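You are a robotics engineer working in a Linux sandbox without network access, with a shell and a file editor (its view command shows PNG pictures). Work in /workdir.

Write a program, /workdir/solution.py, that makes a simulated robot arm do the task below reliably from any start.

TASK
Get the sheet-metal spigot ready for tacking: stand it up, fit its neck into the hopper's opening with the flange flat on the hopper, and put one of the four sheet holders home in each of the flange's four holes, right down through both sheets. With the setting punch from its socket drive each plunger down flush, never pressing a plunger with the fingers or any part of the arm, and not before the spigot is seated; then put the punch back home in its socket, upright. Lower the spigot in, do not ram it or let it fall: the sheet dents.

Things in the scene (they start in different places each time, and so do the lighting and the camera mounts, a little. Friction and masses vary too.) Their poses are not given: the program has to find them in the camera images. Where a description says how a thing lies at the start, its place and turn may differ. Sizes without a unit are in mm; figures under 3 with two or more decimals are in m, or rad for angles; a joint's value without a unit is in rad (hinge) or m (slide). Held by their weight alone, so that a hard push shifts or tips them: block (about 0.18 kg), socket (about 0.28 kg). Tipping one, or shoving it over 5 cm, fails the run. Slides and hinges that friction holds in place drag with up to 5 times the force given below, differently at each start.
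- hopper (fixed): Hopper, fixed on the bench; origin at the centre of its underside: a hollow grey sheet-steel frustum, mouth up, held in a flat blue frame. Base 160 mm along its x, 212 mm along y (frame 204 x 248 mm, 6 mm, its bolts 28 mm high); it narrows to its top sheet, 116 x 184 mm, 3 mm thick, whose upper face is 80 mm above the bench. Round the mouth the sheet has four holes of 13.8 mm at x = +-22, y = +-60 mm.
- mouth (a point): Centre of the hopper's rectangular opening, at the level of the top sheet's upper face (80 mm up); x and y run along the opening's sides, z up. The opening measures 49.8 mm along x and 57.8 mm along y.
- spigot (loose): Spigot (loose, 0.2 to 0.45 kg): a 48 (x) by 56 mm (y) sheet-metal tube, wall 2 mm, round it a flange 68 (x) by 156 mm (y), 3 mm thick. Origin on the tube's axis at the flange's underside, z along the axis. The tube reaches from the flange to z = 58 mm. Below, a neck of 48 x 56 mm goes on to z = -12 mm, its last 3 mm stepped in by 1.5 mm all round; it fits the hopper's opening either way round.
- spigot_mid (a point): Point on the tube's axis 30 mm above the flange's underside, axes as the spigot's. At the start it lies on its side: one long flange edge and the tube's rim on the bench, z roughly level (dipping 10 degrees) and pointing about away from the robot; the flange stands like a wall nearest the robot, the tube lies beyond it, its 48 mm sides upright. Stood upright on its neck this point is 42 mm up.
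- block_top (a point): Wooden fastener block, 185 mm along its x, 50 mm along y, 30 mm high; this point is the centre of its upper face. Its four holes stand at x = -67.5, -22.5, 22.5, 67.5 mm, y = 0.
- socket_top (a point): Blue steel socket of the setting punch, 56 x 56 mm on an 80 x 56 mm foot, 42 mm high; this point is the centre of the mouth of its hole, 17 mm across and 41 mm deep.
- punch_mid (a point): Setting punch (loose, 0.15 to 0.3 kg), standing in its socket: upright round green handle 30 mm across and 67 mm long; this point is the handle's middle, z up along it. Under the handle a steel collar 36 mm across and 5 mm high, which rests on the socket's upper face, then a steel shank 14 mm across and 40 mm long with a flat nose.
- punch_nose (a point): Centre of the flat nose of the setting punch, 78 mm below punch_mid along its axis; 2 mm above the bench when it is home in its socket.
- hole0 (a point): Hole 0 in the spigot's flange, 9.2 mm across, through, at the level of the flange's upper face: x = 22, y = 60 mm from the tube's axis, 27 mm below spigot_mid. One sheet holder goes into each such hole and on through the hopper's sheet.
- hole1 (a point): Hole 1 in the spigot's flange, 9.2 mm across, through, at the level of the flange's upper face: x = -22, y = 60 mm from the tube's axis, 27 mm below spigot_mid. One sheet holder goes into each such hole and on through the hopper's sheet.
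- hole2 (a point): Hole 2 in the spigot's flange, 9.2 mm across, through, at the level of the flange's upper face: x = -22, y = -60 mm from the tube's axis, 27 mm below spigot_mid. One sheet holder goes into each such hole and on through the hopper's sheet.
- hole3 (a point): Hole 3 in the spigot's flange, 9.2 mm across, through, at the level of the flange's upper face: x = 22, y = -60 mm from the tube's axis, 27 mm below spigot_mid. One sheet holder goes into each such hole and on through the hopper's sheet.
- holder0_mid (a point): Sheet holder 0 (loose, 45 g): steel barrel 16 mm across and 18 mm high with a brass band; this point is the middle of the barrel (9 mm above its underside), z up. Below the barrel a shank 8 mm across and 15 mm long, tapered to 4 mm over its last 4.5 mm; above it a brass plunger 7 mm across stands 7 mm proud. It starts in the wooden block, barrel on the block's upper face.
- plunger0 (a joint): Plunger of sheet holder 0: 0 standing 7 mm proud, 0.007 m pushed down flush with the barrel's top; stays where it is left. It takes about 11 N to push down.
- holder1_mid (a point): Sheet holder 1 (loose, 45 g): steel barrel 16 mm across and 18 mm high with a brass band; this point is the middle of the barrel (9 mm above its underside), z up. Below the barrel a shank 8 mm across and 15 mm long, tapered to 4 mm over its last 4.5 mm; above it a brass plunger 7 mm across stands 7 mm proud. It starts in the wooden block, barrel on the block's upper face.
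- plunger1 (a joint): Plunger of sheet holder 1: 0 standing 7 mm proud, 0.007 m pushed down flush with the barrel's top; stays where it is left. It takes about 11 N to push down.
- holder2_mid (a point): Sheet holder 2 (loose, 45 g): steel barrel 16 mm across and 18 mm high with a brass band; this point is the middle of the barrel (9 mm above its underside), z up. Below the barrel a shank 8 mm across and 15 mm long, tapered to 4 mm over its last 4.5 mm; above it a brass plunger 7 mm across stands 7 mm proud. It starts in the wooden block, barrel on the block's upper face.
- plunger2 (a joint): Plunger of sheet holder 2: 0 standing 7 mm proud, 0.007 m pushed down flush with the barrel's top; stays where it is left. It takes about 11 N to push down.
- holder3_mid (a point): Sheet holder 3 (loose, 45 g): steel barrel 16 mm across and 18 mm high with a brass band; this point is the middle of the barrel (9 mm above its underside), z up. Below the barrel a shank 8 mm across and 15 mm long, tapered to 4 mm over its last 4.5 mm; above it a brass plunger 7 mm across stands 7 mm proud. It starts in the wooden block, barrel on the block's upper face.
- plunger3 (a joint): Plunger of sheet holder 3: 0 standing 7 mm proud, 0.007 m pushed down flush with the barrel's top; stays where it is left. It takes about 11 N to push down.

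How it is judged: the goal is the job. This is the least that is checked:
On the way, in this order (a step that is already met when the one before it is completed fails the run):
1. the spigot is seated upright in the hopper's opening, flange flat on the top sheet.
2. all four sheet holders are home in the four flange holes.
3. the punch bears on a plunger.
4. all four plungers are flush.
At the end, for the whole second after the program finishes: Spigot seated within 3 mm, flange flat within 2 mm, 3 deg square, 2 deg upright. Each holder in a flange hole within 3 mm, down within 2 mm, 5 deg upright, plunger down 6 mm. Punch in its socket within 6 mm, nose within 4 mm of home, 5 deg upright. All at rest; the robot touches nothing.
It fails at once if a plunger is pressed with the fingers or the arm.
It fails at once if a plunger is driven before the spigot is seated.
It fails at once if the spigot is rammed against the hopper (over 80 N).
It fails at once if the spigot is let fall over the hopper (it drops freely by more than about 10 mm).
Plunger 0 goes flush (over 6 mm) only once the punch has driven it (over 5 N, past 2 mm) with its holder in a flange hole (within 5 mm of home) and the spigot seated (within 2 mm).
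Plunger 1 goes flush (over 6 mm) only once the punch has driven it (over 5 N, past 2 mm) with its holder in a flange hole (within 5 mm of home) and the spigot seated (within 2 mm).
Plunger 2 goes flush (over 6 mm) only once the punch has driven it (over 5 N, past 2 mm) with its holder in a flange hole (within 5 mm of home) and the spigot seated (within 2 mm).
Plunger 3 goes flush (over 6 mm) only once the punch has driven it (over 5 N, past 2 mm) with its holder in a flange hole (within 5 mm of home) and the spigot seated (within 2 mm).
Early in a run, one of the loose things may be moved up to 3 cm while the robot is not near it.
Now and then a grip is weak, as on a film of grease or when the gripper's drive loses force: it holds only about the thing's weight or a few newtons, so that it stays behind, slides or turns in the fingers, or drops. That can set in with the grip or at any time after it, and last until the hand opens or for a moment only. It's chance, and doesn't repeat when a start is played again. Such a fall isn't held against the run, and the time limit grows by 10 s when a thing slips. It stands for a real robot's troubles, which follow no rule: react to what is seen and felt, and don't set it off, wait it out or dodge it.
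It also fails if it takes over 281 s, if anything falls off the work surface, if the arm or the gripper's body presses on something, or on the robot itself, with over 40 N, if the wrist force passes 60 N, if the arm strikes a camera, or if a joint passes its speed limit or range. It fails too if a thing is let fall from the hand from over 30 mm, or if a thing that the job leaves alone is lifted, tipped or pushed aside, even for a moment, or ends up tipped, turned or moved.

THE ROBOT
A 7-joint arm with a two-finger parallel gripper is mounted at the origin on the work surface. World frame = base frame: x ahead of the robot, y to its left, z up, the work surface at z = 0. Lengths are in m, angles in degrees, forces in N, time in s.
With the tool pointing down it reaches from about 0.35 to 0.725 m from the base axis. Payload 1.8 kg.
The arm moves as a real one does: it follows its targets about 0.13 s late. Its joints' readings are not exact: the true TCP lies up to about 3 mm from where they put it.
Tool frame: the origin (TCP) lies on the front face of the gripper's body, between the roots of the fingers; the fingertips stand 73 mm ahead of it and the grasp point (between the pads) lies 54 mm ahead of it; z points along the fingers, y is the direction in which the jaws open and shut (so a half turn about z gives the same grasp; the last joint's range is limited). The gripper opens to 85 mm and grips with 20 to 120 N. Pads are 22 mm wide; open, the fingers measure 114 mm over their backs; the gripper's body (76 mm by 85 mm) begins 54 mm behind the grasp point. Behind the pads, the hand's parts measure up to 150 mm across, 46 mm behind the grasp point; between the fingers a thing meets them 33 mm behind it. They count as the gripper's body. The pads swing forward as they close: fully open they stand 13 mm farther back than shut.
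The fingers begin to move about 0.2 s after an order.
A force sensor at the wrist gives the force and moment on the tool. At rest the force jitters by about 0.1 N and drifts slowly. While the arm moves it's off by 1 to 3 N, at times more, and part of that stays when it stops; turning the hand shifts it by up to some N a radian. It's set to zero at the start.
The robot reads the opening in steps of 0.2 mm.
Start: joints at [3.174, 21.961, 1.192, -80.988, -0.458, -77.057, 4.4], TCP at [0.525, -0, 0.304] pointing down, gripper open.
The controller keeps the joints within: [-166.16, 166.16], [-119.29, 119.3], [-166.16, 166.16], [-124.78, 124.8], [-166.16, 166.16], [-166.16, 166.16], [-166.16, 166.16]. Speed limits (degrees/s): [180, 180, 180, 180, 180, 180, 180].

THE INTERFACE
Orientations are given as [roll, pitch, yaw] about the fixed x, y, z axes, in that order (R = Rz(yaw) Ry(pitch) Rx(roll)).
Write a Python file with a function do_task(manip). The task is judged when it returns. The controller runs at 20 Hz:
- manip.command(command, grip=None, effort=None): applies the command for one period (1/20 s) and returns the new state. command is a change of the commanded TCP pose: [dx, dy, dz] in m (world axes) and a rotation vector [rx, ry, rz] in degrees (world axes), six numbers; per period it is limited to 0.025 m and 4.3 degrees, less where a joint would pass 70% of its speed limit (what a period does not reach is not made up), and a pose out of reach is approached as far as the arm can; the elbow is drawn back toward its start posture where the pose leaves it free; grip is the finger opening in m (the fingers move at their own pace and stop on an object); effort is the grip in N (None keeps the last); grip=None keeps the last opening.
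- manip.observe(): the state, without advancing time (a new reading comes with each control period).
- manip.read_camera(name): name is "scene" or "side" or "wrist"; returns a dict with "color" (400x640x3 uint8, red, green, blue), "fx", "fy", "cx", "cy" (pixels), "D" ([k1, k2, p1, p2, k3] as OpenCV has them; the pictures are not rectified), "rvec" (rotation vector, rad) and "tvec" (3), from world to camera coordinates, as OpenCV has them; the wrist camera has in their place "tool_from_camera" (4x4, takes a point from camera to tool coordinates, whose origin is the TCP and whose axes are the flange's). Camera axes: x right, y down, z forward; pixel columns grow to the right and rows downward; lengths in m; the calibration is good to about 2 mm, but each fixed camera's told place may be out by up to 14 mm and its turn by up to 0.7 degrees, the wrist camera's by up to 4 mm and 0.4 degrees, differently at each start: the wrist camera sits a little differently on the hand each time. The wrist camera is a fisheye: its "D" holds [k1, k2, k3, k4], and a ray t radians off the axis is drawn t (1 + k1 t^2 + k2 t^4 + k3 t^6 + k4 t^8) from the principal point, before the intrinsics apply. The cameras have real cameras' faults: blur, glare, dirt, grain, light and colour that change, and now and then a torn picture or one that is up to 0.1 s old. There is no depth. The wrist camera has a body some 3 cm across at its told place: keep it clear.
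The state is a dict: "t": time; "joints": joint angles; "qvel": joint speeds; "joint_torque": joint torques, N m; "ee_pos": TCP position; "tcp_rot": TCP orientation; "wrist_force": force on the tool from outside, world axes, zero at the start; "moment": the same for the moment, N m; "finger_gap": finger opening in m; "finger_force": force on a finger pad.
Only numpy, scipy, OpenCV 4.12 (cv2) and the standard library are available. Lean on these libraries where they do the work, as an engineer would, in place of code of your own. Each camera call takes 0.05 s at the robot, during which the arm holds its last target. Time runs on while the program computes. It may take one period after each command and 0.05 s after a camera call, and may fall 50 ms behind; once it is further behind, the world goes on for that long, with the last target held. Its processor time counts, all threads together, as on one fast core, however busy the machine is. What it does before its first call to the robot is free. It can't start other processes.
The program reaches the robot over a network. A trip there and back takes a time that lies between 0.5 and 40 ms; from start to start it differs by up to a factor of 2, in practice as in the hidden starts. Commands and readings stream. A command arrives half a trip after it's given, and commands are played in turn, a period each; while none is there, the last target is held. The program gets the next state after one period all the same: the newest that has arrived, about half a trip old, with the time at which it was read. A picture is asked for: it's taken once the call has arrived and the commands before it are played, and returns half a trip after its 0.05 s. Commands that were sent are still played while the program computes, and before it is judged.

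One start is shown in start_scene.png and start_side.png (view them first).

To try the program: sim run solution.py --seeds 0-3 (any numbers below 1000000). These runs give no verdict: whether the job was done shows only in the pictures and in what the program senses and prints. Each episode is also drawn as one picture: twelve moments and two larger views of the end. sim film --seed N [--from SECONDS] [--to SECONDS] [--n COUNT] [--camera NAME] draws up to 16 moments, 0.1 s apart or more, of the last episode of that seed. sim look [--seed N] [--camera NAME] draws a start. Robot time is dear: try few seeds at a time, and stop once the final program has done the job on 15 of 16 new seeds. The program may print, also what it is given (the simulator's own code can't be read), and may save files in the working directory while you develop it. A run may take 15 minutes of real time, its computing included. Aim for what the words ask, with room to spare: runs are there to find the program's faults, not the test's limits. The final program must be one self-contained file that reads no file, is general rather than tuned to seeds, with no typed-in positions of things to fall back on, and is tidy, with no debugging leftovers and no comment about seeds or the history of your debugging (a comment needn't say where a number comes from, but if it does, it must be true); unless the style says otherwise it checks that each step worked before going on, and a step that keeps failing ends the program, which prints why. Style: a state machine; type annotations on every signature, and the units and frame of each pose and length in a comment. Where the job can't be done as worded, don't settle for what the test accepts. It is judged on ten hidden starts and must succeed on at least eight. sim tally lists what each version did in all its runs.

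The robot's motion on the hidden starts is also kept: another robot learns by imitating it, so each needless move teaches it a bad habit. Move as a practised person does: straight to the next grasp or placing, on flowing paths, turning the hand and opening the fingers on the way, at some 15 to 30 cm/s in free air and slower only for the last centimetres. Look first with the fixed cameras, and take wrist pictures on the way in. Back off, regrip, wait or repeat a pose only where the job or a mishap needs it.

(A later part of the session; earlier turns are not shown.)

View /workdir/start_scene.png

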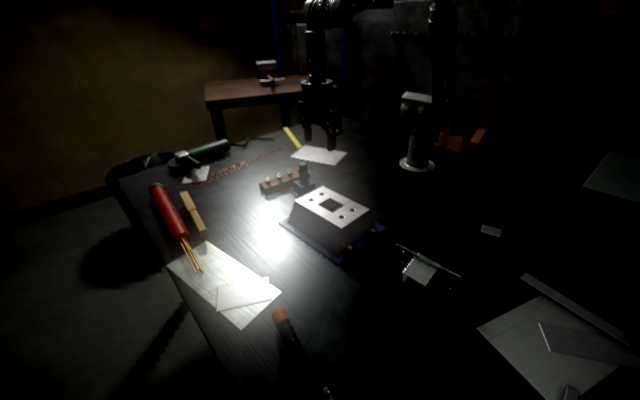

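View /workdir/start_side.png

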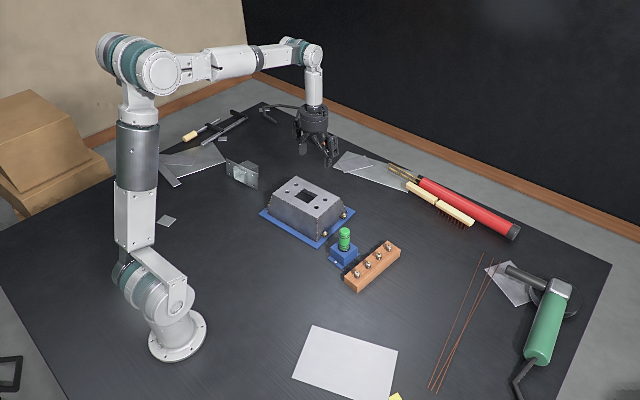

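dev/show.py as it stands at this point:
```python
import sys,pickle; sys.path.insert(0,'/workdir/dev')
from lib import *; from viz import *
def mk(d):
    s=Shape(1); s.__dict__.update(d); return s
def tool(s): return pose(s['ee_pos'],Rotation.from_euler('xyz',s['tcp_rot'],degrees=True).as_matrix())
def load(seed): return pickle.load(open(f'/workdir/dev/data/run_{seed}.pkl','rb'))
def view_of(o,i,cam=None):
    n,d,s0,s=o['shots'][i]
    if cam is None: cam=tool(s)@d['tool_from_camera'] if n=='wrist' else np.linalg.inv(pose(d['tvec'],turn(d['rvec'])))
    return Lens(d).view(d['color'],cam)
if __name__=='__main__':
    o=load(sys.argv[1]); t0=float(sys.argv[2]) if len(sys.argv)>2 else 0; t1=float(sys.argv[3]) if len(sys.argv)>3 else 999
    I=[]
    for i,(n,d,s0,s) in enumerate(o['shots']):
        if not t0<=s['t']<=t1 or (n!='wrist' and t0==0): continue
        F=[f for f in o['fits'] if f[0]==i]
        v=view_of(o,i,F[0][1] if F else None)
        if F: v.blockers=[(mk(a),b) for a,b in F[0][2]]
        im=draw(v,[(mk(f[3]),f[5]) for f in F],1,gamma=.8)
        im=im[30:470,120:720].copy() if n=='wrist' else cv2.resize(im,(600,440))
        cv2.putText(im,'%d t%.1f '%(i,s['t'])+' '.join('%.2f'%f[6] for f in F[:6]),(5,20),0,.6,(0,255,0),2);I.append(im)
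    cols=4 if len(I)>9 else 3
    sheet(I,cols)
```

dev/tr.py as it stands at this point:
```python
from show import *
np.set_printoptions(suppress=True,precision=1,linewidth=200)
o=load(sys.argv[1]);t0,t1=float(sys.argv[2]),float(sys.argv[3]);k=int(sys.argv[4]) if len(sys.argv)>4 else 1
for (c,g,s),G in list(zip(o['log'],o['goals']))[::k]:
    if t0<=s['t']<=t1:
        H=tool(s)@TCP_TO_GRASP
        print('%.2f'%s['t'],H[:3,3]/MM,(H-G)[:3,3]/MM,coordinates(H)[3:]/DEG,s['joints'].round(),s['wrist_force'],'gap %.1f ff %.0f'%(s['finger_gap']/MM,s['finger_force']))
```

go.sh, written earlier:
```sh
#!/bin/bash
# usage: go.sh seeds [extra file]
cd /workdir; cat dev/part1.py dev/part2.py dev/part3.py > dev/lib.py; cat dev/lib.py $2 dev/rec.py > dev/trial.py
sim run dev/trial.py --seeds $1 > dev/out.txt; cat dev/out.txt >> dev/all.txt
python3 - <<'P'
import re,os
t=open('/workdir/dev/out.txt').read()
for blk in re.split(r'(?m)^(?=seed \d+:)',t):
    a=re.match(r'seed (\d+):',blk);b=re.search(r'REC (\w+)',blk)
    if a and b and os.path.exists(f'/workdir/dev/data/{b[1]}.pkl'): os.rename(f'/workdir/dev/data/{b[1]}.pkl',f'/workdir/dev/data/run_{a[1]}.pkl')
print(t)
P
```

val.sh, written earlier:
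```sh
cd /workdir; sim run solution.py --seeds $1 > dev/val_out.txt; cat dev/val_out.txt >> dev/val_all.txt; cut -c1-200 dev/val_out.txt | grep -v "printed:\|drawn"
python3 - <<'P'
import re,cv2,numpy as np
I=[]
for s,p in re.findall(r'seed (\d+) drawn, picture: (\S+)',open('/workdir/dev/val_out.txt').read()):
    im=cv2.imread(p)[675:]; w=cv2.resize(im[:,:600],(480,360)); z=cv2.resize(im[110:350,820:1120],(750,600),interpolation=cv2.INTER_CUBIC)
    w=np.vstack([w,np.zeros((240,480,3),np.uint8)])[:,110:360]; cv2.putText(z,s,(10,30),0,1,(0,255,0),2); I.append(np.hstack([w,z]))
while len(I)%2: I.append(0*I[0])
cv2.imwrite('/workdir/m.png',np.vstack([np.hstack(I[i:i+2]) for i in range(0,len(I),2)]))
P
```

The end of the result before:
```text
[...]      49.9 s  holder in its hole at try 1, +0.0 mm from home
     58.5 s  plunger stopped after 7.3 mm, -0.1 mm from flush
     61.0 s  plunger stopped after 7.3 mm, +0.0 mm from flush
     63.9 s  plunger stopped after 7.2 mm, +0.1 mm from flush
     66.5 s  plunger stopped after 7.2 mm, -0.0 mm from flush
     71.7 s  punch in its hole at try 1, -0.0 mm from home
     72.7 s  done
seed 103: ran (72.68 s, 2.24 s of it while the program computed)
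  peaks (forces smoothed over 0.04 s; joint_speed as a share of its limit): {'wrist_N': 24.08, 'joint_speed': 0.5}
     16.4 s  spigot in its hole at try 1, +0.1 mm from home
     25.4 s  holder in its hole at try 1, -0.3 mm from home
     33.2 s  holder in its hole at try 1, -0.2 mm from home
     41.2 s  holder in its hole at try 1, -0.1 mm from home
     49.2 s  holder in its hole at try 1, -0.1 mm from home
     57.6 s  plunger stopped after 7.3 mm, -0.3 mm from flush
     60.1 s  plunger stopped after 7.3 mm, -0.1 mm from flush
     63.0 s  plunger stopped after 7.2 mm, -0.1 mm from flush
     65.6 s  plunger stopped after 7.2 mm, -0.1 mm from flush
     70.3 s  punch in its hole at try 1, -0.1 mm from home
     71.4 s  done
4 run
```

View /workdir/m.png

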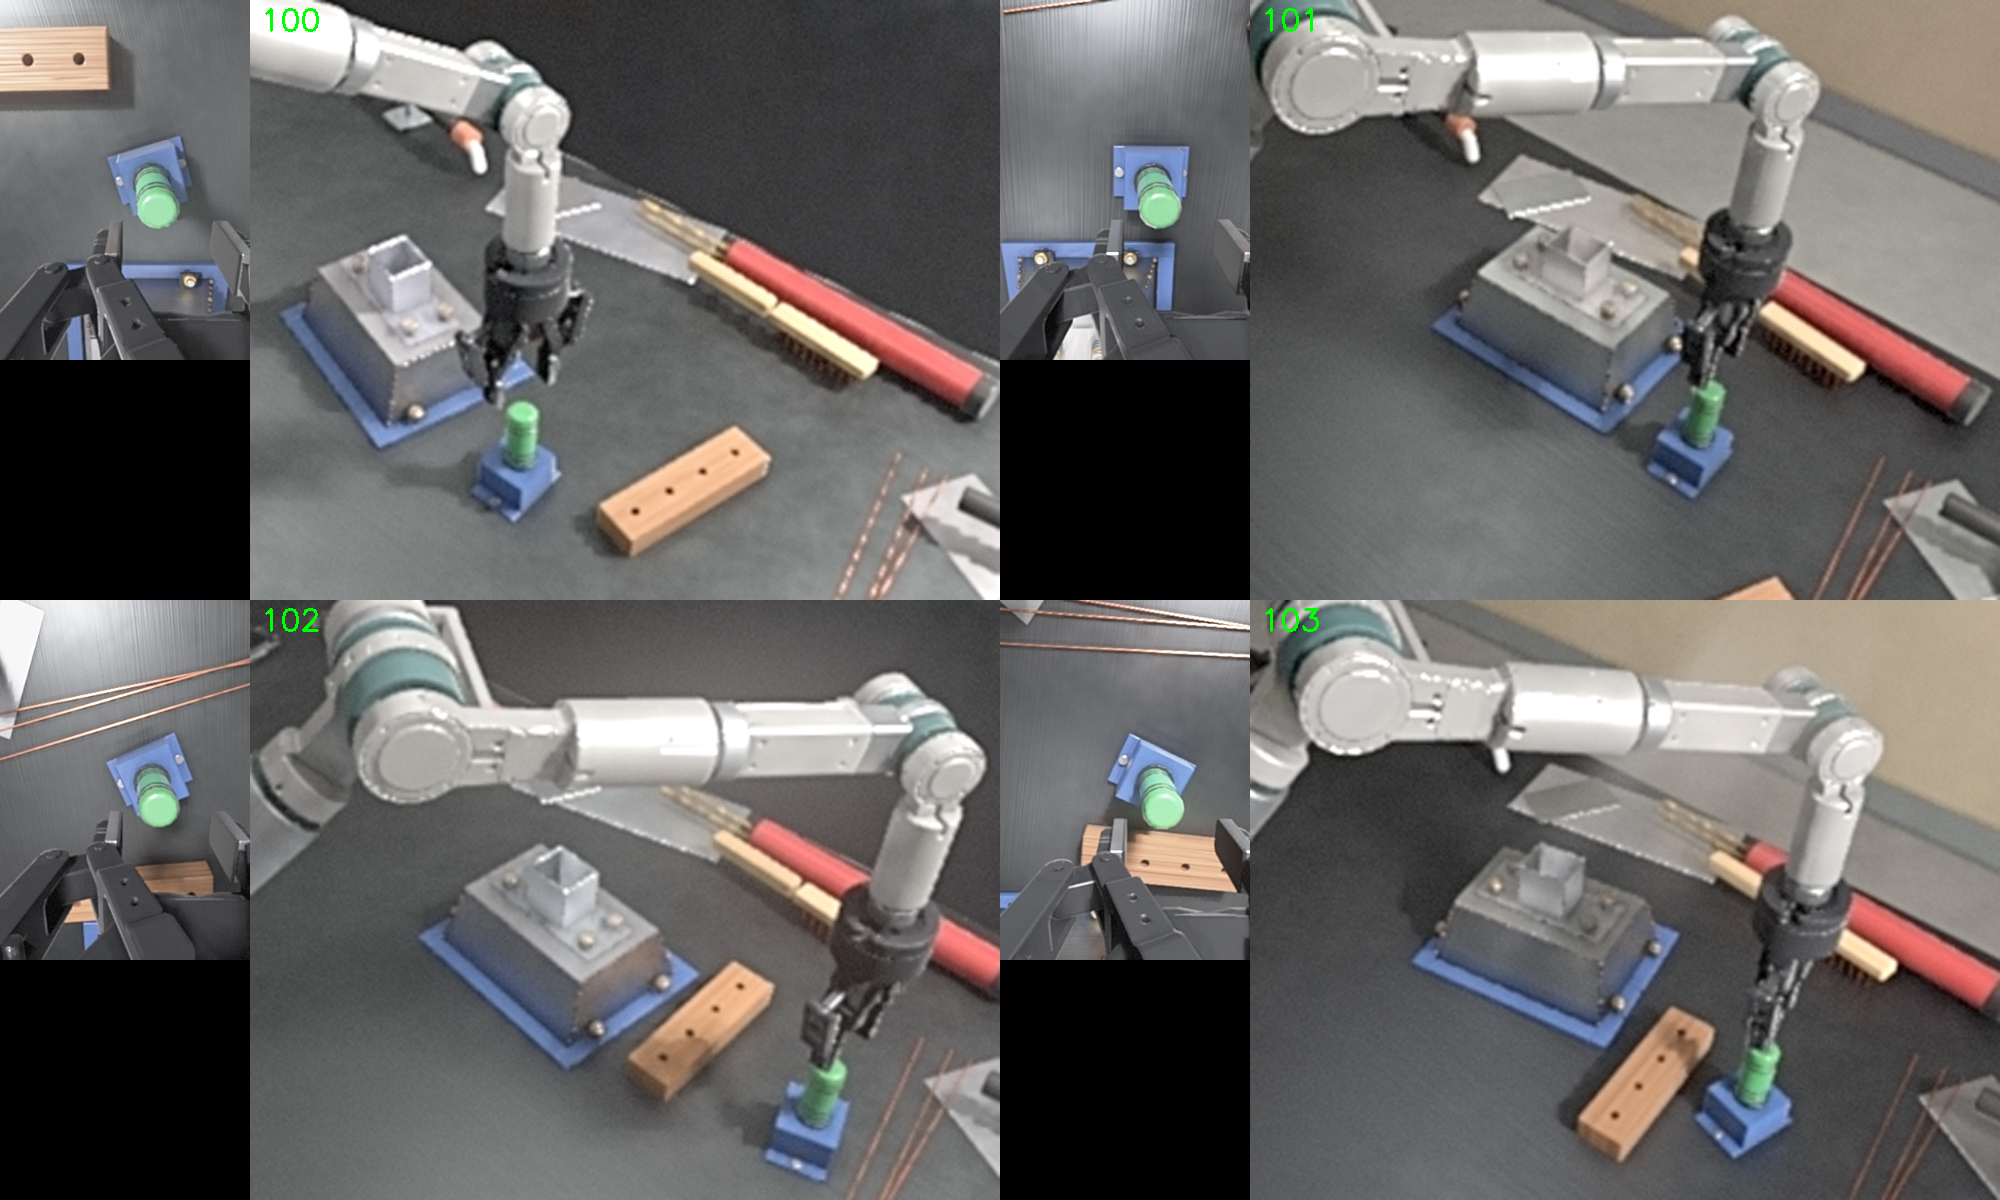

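```bash
cd /workdir; bash dev/val.sh 104-109 | awk '/plunger stopped after 7\.[0-5] mm, [-+]0\.[0-7]/{p++;next} /at try 1, [-+]0\./{h++;next} /^seed|run$/{if(p+h)print "     (normal: "h" insertions, "p" plungers)";p=h=0} {print}'
```

View /workdir/m.png

```text
seed 104: ran (77.53 s, 3.06 s of it while the program computed)
  peaks (forces smoothed over 0.04 s; joint_speed as a share of its limit): {'wrist_N': 21.59, 'joint_speed': 0.58}
      0.1 s  SURVEY: the block is not seen by the side camera
      8.6 s  the spigot has moved 6 mm in the fingers
     23.9 s  SET_HOLDER: the grip has gone weak
     76.2 s  done
     (normal: 6 insertions, 4 plungers)
seed 105: ran (113.79 s, 2.27 s of it while the program computed)
  peaks (forces smoothed over 0.04 s; joint_speed as a share of its limit): {'wrist_N': 21.58, 'joint_speed': 0.58}
     55.0 s  spigot in its hole at try 5, -0.3 mm from home
     64.8 s  holder in its hole at try 1, -1.1 mm from home
    112.5 s  done
     (normal: 4 insertions, 4 plungers)
seed 106: ran (109.04 s, 2.33 s of it while the program computed)
  peaks (forces smoothed over 0.04 s; joint_speed as a share of its limit): {'wrist_N': 21.0, 'joint_speed': 0.45}
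      7.7 s  the spigot has moved 3 mm in the fingers
     50.9 s  spigot in its hole at try 5, +0.0 mm from home
     81.1 s  SET_HOLDER: the grip has gone weak
    107.7 s  done
     (normal: 5 insertions, 4 plungers)
seed 107: ran (76.4 s, 2.38 s of it while the program computed)
  peaks (forces smoothed over 0.04 s; joint_speed as a share of its limit): {'wrist_N': 22.83, 'joint_speed': 0.65}
     75.1 s  done
     (normal: 6 insertions, 4 plungers)
seed 108: ran (74.13 s, 2.3 s of it while the program computed)
  peaks (forces smoothed over 0.04 s; joint_speed as a share of its limit): {'wrist_N': 22.54, 'joint_speed': 0.56}
     72.8 s  done
     (normal: 6 insertions, 4 plungers)
seed 109: ran (74.86 s, 2.3 s of it while the program computed)
  peaks (forces smoothed over 0.04 s; joint_speed as a share of its limit): {'wrist_N': 22.48, 'joint_speed': 0.6}
     73.5 s  done
     (normal: 6 insertions, 4 plungers)
6 run
```

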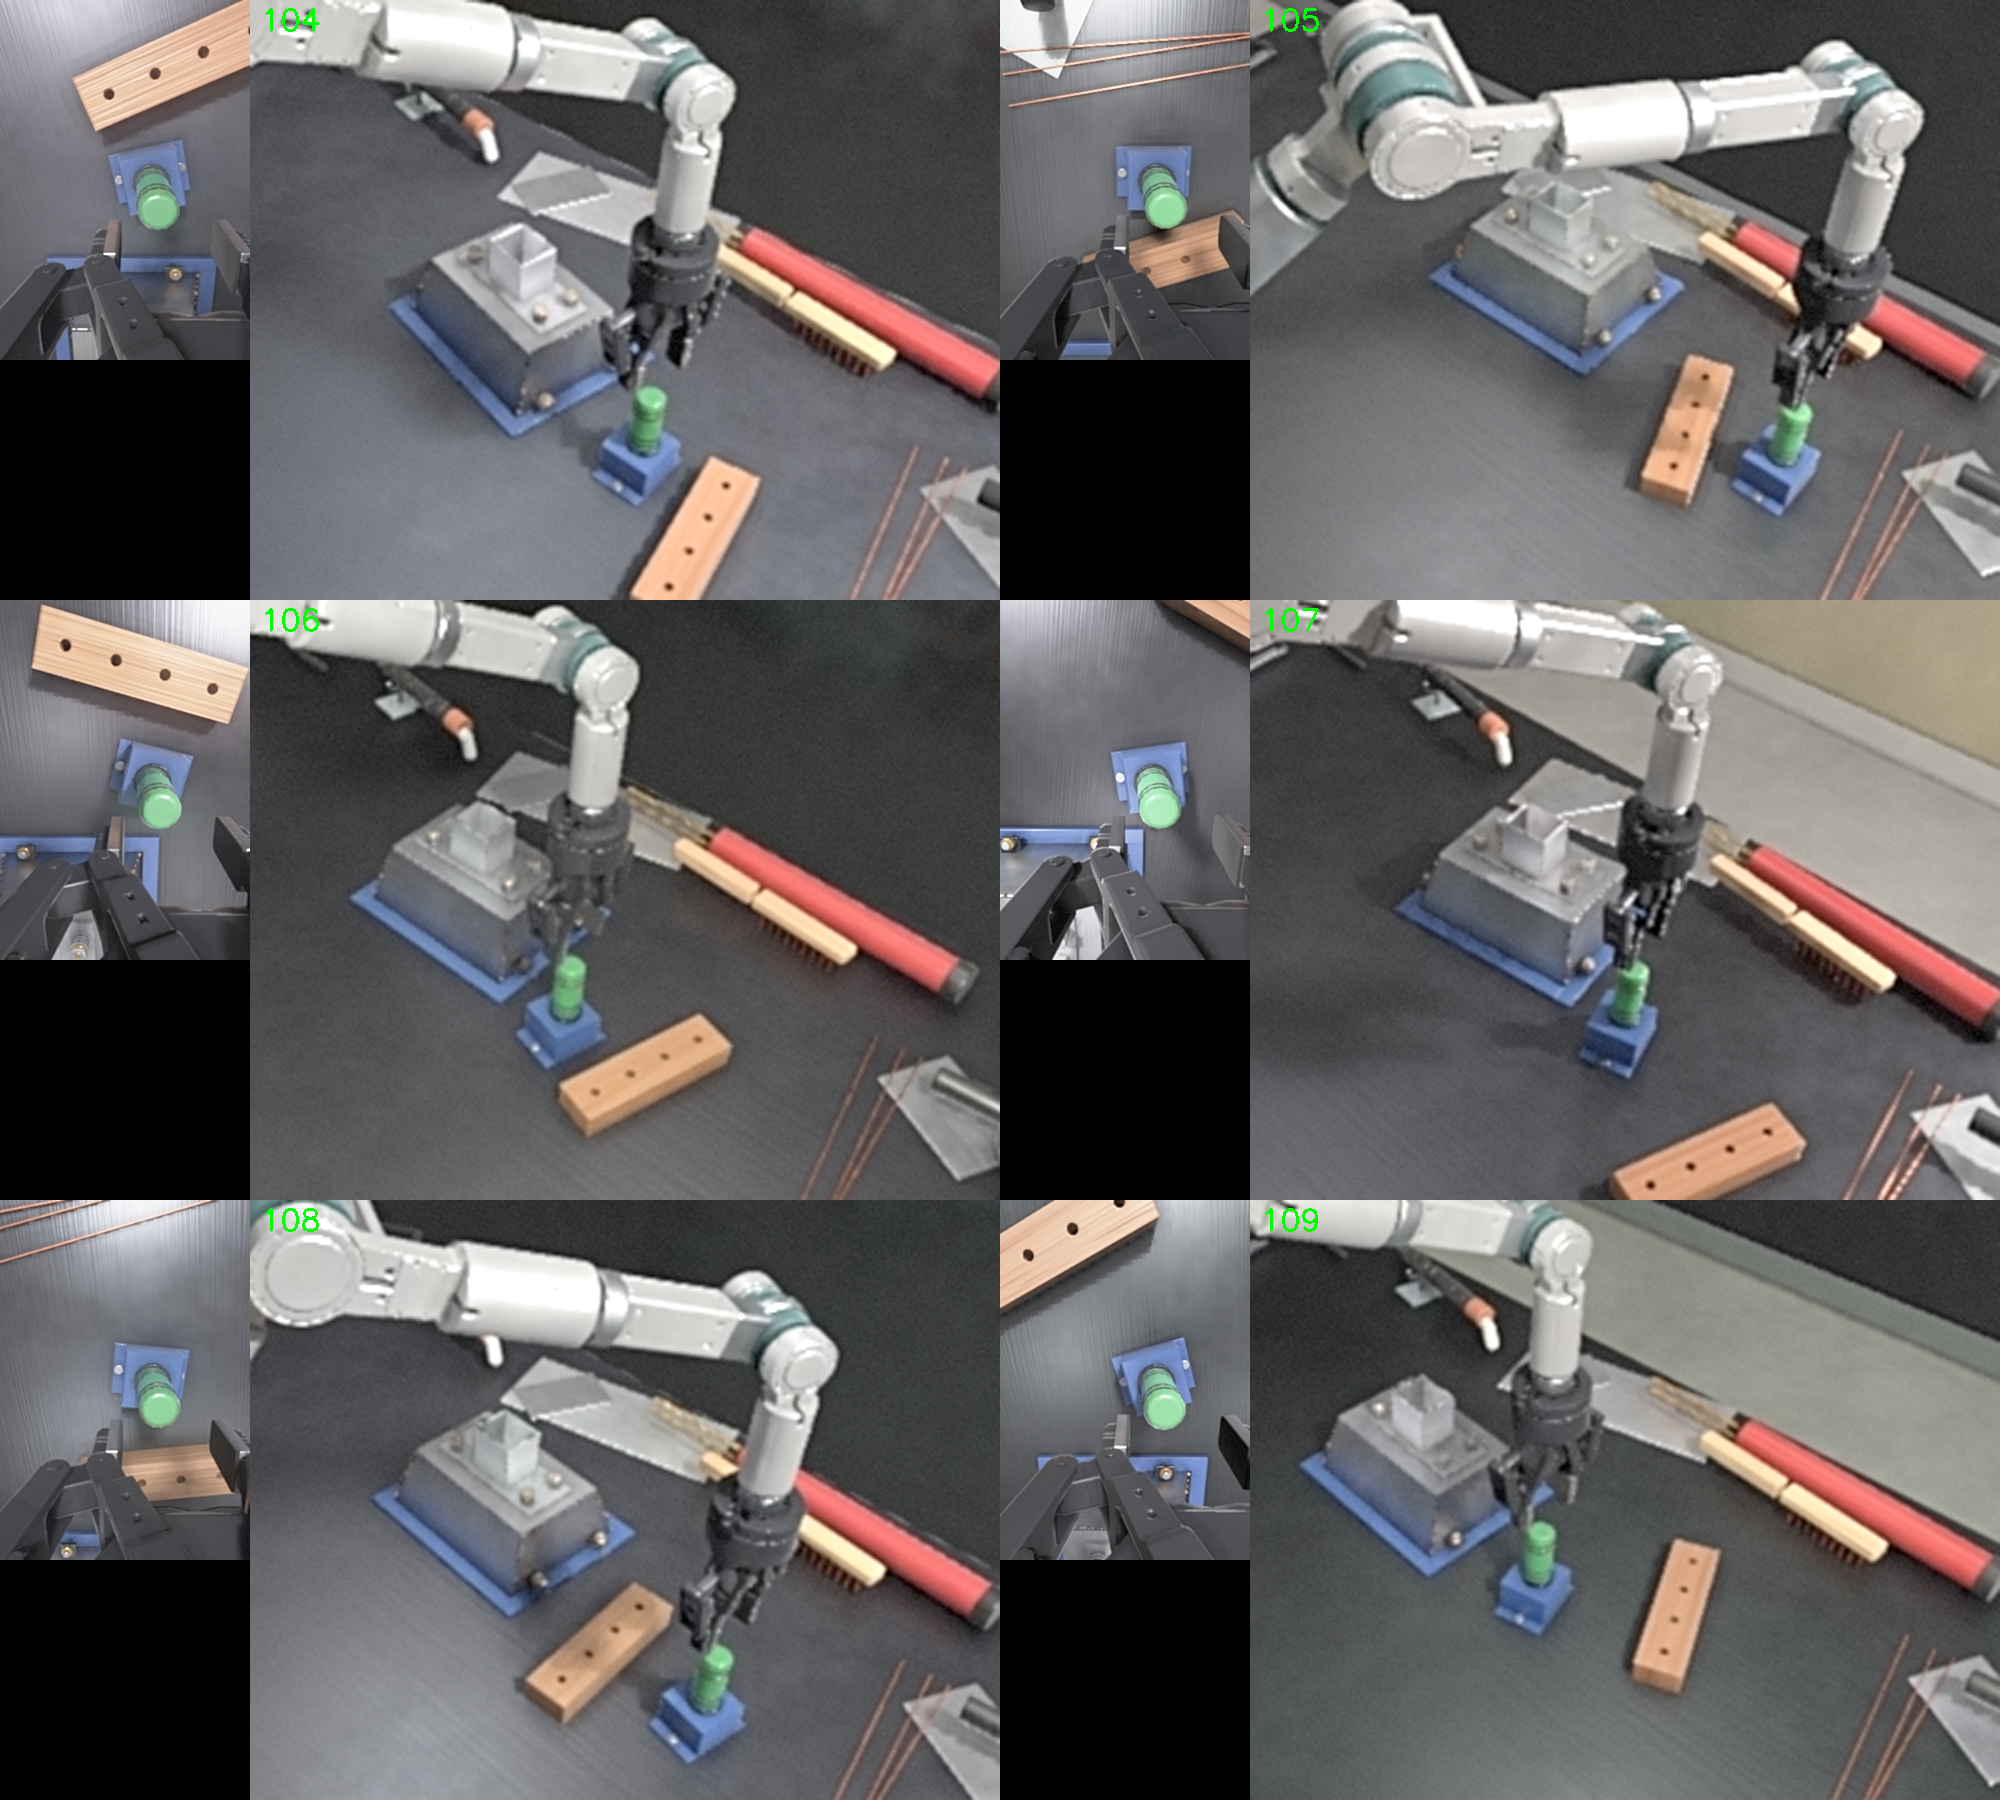

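```bash
cd /workdir; cat > dev/extra.py <<'E'
Job.pick_holder=lambda self: State.DONE
_ins=Job.insert
_st2=Arm.step
def _st3(self,*a,**k):
    if self.state['t']>27: raise SystemExit
    _st2(self,*a,**k)
Arm.step=_st3
E
dev/go.sh 104-106 dev/extra.py >/dev/null; cut -c1-150 dev/out.txt | grep -v "afar\|File\|^      [a-z ~^_]*[(^~]\|Traceback"
```

```text
seed 104: ran (18.7 s, 1.7 s of it while the program computed)
  peaks (forces smoothed over 0.04 s; joint_speed as a share of its limit): {'wrist_N': 7.84, 'joint_speed': 0.59}
  printed:
        0.0 SURVEY
        hopper first [569.9 -35.5  80. ] [ -0.   -0.  -12.7] m0.74 n164 p0.18
        block first [151.2 734.3  30. ] [ 0.  -0.  73.8] m0.35 n115 p0.29
      0.1 s  SURVEY: the block is not seen by the side camera
        0.1 SURVEY
        0.1 SURVEY
        hopper first [590.  -30.2  80. ] [ -0.    0.  -13.2] m0.76 n154 p0.82
        block first [ 474.8 -360.6   29.9] [-0.  0.  6.] m0.42 n121 p0.80
        socket first [ 513.8 -264.    42. ] [-0.   0.  -9.8] m0.48 n80 p1.49
        spigot first [419.8 265.5  34. ] [ -9.8 100.    8.2] m0.57 n165 p0.00
        hopper start [-0.3 -4.4 -0.2] [-0.2  0.   0.4] m0.96 n191 p0.67
        1.3 PICK_SPIGOT
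        lying spigot [-1.  -1.  -1.8] [-0.1  0.2  0.5] m0.59 n277 p0.00
        taken [-0.2 -0.2 -0.7] [-0.  -0.   0.1] m0.54 n132 p0.00
        5.2 STAND_SPIGOT
        load [-0.6  0.4  0.3] [-0.3 -0.1 -0.1] m0.66 n132 p0.00
        set down [455.97 267.9    9.12] [ 78.  66. -27. -90. -40. -69. 142.]
        11.1 REGRASP_SPIGOT
        standing spigot [-0.   0.4 -0.9] [ 0.3  0.3 -0.1] m0.71 n209 p0.00
        taken [-0.3 -0.3 -1.3] [-0.   0.3 -0.1] m0.70 n204 p0.00
        camera [-0.   -0.25 -1.28]
        11.9 SEAT_SPIGOT
        load [0.1 0.  0.4] [-0.1 -0.2 -0. ] m0.67 n203 p0.00
        hopper [-0.7  0.5 -0.3] [0.  0.1 0.1] m0.82 n86 p0.37
        load [-0.1  0.   0.3] [-0.1 -0.1 -0.1] m0.67 n204 p0.00
        hopper [ 0.3  0.4 -0. ] [ 0.   0.1 -0. ] m0.84 n66 p0.33
        insert 0 True [ 0.69 -0.16 -0.17]
     16.8 s  spigot in its hole at try 1, -0.2 mm from home
        seated spigot [-0.7 -0.2 -0.2] [-0.3  0.1 -0.1] m0.65 n210 p0.00
        17.3 PICK_HOLDER
     17.3 s  done
    REC r11a036
seed 105: ran (22.12 s, 1.34 s of it while the program computed)
  peaks (forces smoothed over 0.04 s; joint_speed as a share of its limit): {'wrist_N': 10.02, 'joint_speed': 0.58}
  printed:
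        0.0 SURVEY
        hopper first [669.2 -39.6  80. ] [ 0.  -0.   0.2] m0.82 n150 p0.81
        block first [ 579.4 -304.    30. ] [-0.  -0.  19.4] m0.62 n148 p1.00
        socket first [ 590.4 -400.7   42. ] [ 0.   0.  -0.3] m0.71 n101 p1.34
        spigot first [366.7 282.7  34. ] [-21.5  98.6  18. ] m0.69 n95 p0.00
        hopper start [ 6.8 12.5 -0.3] [-0.  -0.1  0.5] m0.91 n85 p0.57
        0.7 PICK_SPIGOT
        lying spigot [ 6.4 20.6 -3.1] [0.  0.4 0.9] m0.61 n282 p0.00
        taken [ 1.6 -4.5 -2.3] [-0.   0.2  0.2] m0.60 n139 p0.00
        5.1 STAND_SPIGOT
        load [ 3.1 -3.3  0.6] [-3.6 -3.5 -0.1] m0.54 n160 p0.00
        wide [ 3.  -3.2  0.8] [-3.6 -3.5 -0.1] m0.53 n158 p0.00
      8.5 s  the spigot has moved 5 mm in the fingers
        set down [417.51 328.9   12.23] [ 87.  66. -28. -89. -39. -69. 141.]
        11.1 REGRASP_SPIGOT
        standing spigot [-1.6 -4.4 -1.1] [0.4 0.4 0.1] m0.68 n216 p0.00
        taken [-3.3 -3.4 -1.6] [0.1 0.2 0.2] m0.70 n224 p0.00
        camera [-0.   -4.71 -1.62]
        11.9 SEAT_SPIGOT
        load [-0.2  0.   0. ] [ 0.1 -0.3  0. ] m0.71 n217 p0.00
        hopper [-0.7  3.2 -0.2] [-0.   0.1  0.1] m0.72 n78 p0.56
        load [-0.2 -0.  -0.1] [ 0.  -0.3 -0. ] m0.73 n216 p0.00
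        hopper [0.2 0.1 0.1] [-0.  0. -0.] m0.83 n66 p0.33
        insert 0 True [ 0.66 -1.16  8.41]
        felt in True [-0.34  1.   -0.33]
     20.1 s  spigot in its hole at try 1, -0.4 mm from home
        seated spigot [-0.2  0.9 -0.4] [ 0.2 -0.2 -0. ] m0.65 n228 p0.00
        20.7 PICK_HOLDER
     20.7 s  done
    REC rd91e85
seed 106: ran (28.32 s, 0.99 s of it while the program computed)
  peaks (forces smoothed over 0.04 s; joint_speed as a share of its limit): {'wrist_N': 11.81, 'joint_speed': 0.47}
  printed:
        0.0 SURVEY
        hopper first [595.6  -5.7  80. ] [-0.  -0.  -0.7] m0.92 n151 p0.81
        block first [ 523.2 -308.4   30. ] [  0.   -0.  -16.5] m0.69 n182 p1.00
        socket first [ 505.5 -204.6   42. ] [ -0.   -0.  -16.9] m0.74 n99 p1.52
        spigot first [514.5 333.2  34. ] [ 21.9  98.5 -18.3] m0.59 n86 p0.00
        hopper start [ 8.7  5.1 -0.3] [-0.   0.  -0.6] m0.97 n163 p0.64
        0.7 PICK_SPIGOT
        lying spigot [-0.2  6.7 -2.8] [ 0.2  0.2 -0.3] m0.60 n281 p0.00
        taken [-1.3 -1.3 -1.9] [ 0.1 -0.1 -0.2] m0.57 n136 p0.00
        4.8 STAND_SPIGOT
        load [-0.3  0.5 -0.2] [-0.1 -0.1  0. ] m0.70 n136 p0.00
        set down [556.79 329.79  11.16] [ 68.  73. -25. -66. -42. -78. 131.]
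        10.1 REGRASP_SPIGOT
        standing spigot [ 0.4 -1.1 -1.2] [0.5 0.1 0. ] m0.72 n205 p0.00
        taken [-0.8 -1.8 -1.2] [ 0.1  0.1 -0. ] m0.76 n217 p0.00
        camera [-0.   -1.75 -1.23]
        10.9 SEAT_SPIGOT
        load [ 0.2 -0.1  0.2] [-0.1 -0.3 -0.2] m0.60 n216 p0.00
        hopper [-0.1  0.5 -0.3] [0.  0.1 0.1] m0.85 n86 p0.58
        load [ 0.2 -0.   0.1] [-0.1 -0.4 -0.1] m0.62 n216 p0.00
        hopper [0.1 4.4 0.2] [-0.  0. -0.] m0.84 n64 p0.72
        insert 0 True [ 0.09  0.24 12.04]
        felt in True [ 2.22 -0.99  9.14]
        load [-0.2 -0.  -0.3] [ 0.3 -0.3 -0.4] m0.66 n216 p0.00
        insert 1 True [ 0.36 -0.4  12.03]
        try: _do(_Proxy(m))
        Job(manip).run()
        state = getattr(self, state.name.lower())()
        self.insert(self.hopper, 7, 0.02, 0.9 * MM)
        self.step(shifted(self.goal, (*(0.5 * (wanted - self.goal[:2, 3])), -sink)))
        _REC['goals'].append(goal); _step(self,goal,*a,**k)
        if self.state['t']>27: raise SystemExit
    SystemExit
    
    REC r3a04b2
seed 104 drawn, picture: /workdir/pics/film_68_104.png
seed 105 drawn, picture: /workdir/pics/film_68_105.png
seed 106 drawn, picture: /workdir/pics/film_68_106.png
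3 run
```

```bash
cd /workdir/dev; python3 - <<'E'
from show import *
I=[]
o=load(106)
for i,s in enumerate(o['shots']):
    F=[f for f in o['fits'] if f[0]==i]
    if s[0]=='wrist' and 12<s[3]['t']<16:
        v=view_of(o,i,F[0][1]);v.blockers=[(mk(a),b) for a,b in F[-1][2]]
        I.append(draw(v,[(mk(F[-1][3]),F[-1][4]),(mk(F[-1][3]),F[-1][5])],1.2,gamma=.8))
        print(i,s[2]['t'],s[3]['t'],tool(s[2])[:3,3]/MM,tool(s[3])[:3,3]/MM)
o=load(104);d=o['shots'][0][1];I.append(cv2.resize(d['color'][...,::-1],I[0].shape[1::-1]));d=o['shots'][1][1];I.append(cv2.resize(d['color'][...,::-1],I[0].shape[1::-1]))
sheet(I,2)
E
python3 tr.py 106 12.6 24 3 | awk -F']' '{print $1"]"$2"]"$5"]"}'
```

View /workdir/m.png

```text
7 13.725 13.7917 [602.20973137   3.20224766 225.86413863] [602.06916656   1.45754001 220.82967693]
8 14.5167 14.575 [601.95965304   2.59217146 194.34989425] [601.93691899   1.51753108 194.3051002 ]
12.72 [587.9 114.4 193. ] [-2.7 31.6 -4.3] [ 0.7 -0.  -1.1]
12.88 [590.3  79.5 198.1] [-4.7 28.5 -3.3] [ 0.5  1.1 -2.3]
13.03 [594.3  45.9 202. ] [-4.1 19.8 -0.4] [ 1.6 -1.1 -2.9]
13.18 [597.5  17.2 204.6] [-3.2  7.3  4.9] [ 0.4 -0.2 -2.1]
13.32 [598.5   1.3 203.6] [-3.2 -0.4 10.6] [-0.1 -0.4 -2.4]
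13.47 [603.8  -2.  197.3] [ 1.7 -1.4 16.2] [ 0.1 -0.7 -1.5]
13.62 [603.1   3.3 181.4] [ 1.   3.9 13.5] [-0.4  1.2 -3.3]
13.92 [602.   -1.  163.1] [-0.1 -0.5  2.6] [ 0.   0.4 -2.5]
14.07 [602.3  -3.6 159.2] [ 0.4 -3.5  9.4] [ 0.3 -0.5 -2. ]
14.22 [601.7  -0.5 148.2] [-0.2 -0.5  6.8] [-0.4 -0.4 -3.5]
14.37 [601.7   1.7 141.3] [-0.2  1.8  0.9] [ 0.3  0.3 -2.5]
14.52 [602.    2.7 140.3] [ 0.   2.8 -0.1] [ 0.   0.5 -2.7]
14.80 [601.7  -1.  140. ] [-0.3 -3.2  1.1] [ 0.4 -0.2 -2.4]
14.95 [602.3  -1.1 138.8] [ 0.3 -5.4  1.7] [ 0.2 -0.7 -2.2]
15.10 [602.1   5.1 136.9] [0.1 0.8 0.9] [-0.1 -0.2 -2.9]
15.25 [602.1   7.9 135.6] [0.1 3.6 0.7] [ 0.3  0.4 -2.6]
15.40 [602.1   3.8 134.8] [ 0.1 -0.5  0.9] [ 0.1  0.2 -2.5]
15.55 [602.1   0.9 133.8] [ 0.1 -3.4  0.9] [ 0.2 -0.6 -2.8]
15.70 [601.9   4.  132.5] [-0.1 -0.4  0.7] [-0.   0.1 -2.7]
15.85 [602.    6.1 131.5] [-0.   1.7  0.8] [-0.1 -0.1 -2.3]
16.00 [602.    7.1 130.4] [-0.1  2.7  0.7] [-0.1  0.4 -2.7]
16.15 [602.1   4.7 129.6] [0.1 0.3 2.2] [ 0.2  0.  -0.9]
16.30 [602.4   4.6 129.5] [0.9 1.4 3.3] [-1.7  0.1  7.5]
16.45 [602.6   4.5 129.4] [1.4 2.4 1.5] [-1.3  0.5  9.8]
16.60 [602.5   4.3 129.3] [ 1.5  2.6 -0.5] [-0.3  0.9  9.1]
16.75 [602.5   4.3 129.3] [-0.3  2.6 -2.3] [-0.1  1.2  7.7]
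16.90 [602.    2.4 129.3] [-2.8 -0.8 -2.8] [ 0.   0.3 -2.4]
17.05 [602.4   0.5 130. ] [-2.4 -5.4 -1.2] [ 0.1 -0.1 -2.8]
17.20 [604.4   4.1 130.1] [ 1.8 -3.6 -0.1] [ 0.5  0.7 -2.6]
17.35 [604.7   9.6 129.6] [5.1 2.5 0.3] [ 0.2 -0.2  1.5]
17.50 [601.5   9.5 129.5] [3.3 5.4 0.1] [0.6 0.3 2.3]
17.65 [599.6   7.2 129.5] [-0.1  6.2 -0.1] [1.  0.8 1.9]
17.80 [598.8   2.  129.5] [-4.4  1.7 -0.1] [ 0.3  0.2 -0.2]
17.95 [601.   -1.5 129.3] [-5.1 -4.2  0.3] [ 0.  -0.6 -1.8]
18.10 [604.3  -1.5 128.4] [-1.7 -8.1  0.3] [ 0.1 -0.1 -2.5]
18.25 [604.7   3.4 128.2] [ 1.9 -5.7  1. ] [-0.9 -0.9 -2.2]
18.40 [604.2   3.7 126.8] [-0.3  0.1  0.2] [ 0.3 -1.9 -0.3]
18.55 [604.2   3.5 126.7] [-0.3 -0.2  1.6] [ 0.4 -1.6  1.7]
18.70 [604.2   3.4 126.6] [-0.3 -0.2  3. ] [ 0.2 -1.7  3.1]
18.85 [604.3   3.3 126.5] [ 3.3 -1.7  2.6] [-1.8 -1.4  8.1]
19.00 [604.1   3.2 126.5] [ 4.3 -2.2  0.8] [ 0.4 -1.6  7.2]
19.15 [603.9   3.2 126.5] [ 4.6 -1.9 -0.2] [ 0.8 -1.7  4.6]
19.30 [602.5   3.3 126.6] [ 3.   0.4 -0.6] [ 1.4 -1.7  2.5]
19.45 [600.8   3.3 126.6] [-0.7  2.  -0.9] [ 1.4 -1.3  2.3]
19.60 [599.7   3.2 126.6] [-4.5  1.3 -0.9] [ 0.5 -1.9 -2.7]
19.75 [600.6   3.2 126.7] [-4.9 -1.4  0.1] [-1.2 -2.2 -1.5]
19.90 [603.    3.3 126.6] [-1.  -4.1  0.7] [-1.1 -2.  -0. ]
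20.05 [604.5   3.6 126.8] [ 3.6 -4.5  1.4] [-1.3 -1.9  0.1]
20.20 [604.    3.5 126.7] [ 5.8 -2.3  0.9] [ 0.4 -1.9  5.3]
20.35 [601.8   3.3 126.7] [3.5 1.1 0.2] [ 1.4 -1.8  3.9]
20.50 [600.4   3.3 126.5] [-1.   3.4 -0.5] [ 1.8 -1.6  5. ]
20.65 [599.8   3.2 126.5] [-5.5  2.2 -0.8] [-0.1 -1.7 -0.3]
20.80 [602.5   3.  126.5] [-4.4 -1.8 -0.4] [-0.5 -1.5 -0. ]
20.95 [603.4   2.9 126.5] [-1.5 -5.7 -0.3] [-3.  -1.1  1.2]
21.10 [604.6   3.6 126.8] [ 4.2 -5.8  0.3] [-3.2 -2.   4. ]
21.25 [603.9   3.8 126.9] [ 7.1 -2.5 -0. ] [ 1.9 -3.   1.9]
21.40 [599.3   3.7 126.8] [ 2.1  2.2 -0.1] [ 0.6 -3.2  1.8]
21.55 [599.2   3.2 126.6] [-2.   4.3 -0.1] [ 4.  -1.4  1.1]
21.70 [599.8   3.  126.5] [-6.1  2.6  0.5] [ 0.3 -1.5 -0.4]
21.85 [603.3   3.  126.5] [-4.2 -1.9  0.6] [-1.2 -1.5  2.2]
22.00 [604.6   3.1 126.6] [-0.4 -5.9  0. ] [ 0.6 -1.4  2.4]
22.15 [604.6   3.7 126.8] [ 4.4 -5.9 -0.3] [-4.2 -3.6  5.4]
22.30 [604.    3.8 126.9] [ 6.4 -3.8 -0.7] [ 0.8 -4.5  1.7]
22.52 [599.8   3.8 126.9] [ 2.2 -3.9 -4.4] [ 1.2 -5.1 -1.9]
22.67 [599.2   3.9 129. ] [ 1.6 -3.8 -8. ] [ 5.  -5.  -4.3]
22.82 [593.7  24.9 130.3] [-5.  17.8 -7.1] [-0.6  1.4 -3.5]
22.97 [597.3  16.4 135.5] [-5.6 11.5 -1.9] [-0.6 -2.3 -2. ]
23.12 [603.6   5.9 139.2] [-0.2  1.6  1.8] [ 0.1 -1.6 -2. ]
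23.27 [603.7   7.2 138.1] [-0.2  2.9  0.7] [-0.1  0.2 -2.6]
23.42 [603.7   6.9 137.7] [-0.1  2.6  0.2] [ 0.1  0.2 -2.6]
23.57 [603.8   6.  137.4] [-0.   1.7  0. ] [-0.1  0.  -2.6]
23.72 [603.8   4.8 137.3] [ 0.   0.5 -0.1] [-0.1 -0.2 -2.4]
23.87 [603.8   4.5 137.1] [-0.   0.2  2. ] [-0.2 -0.2 -2.1]
```

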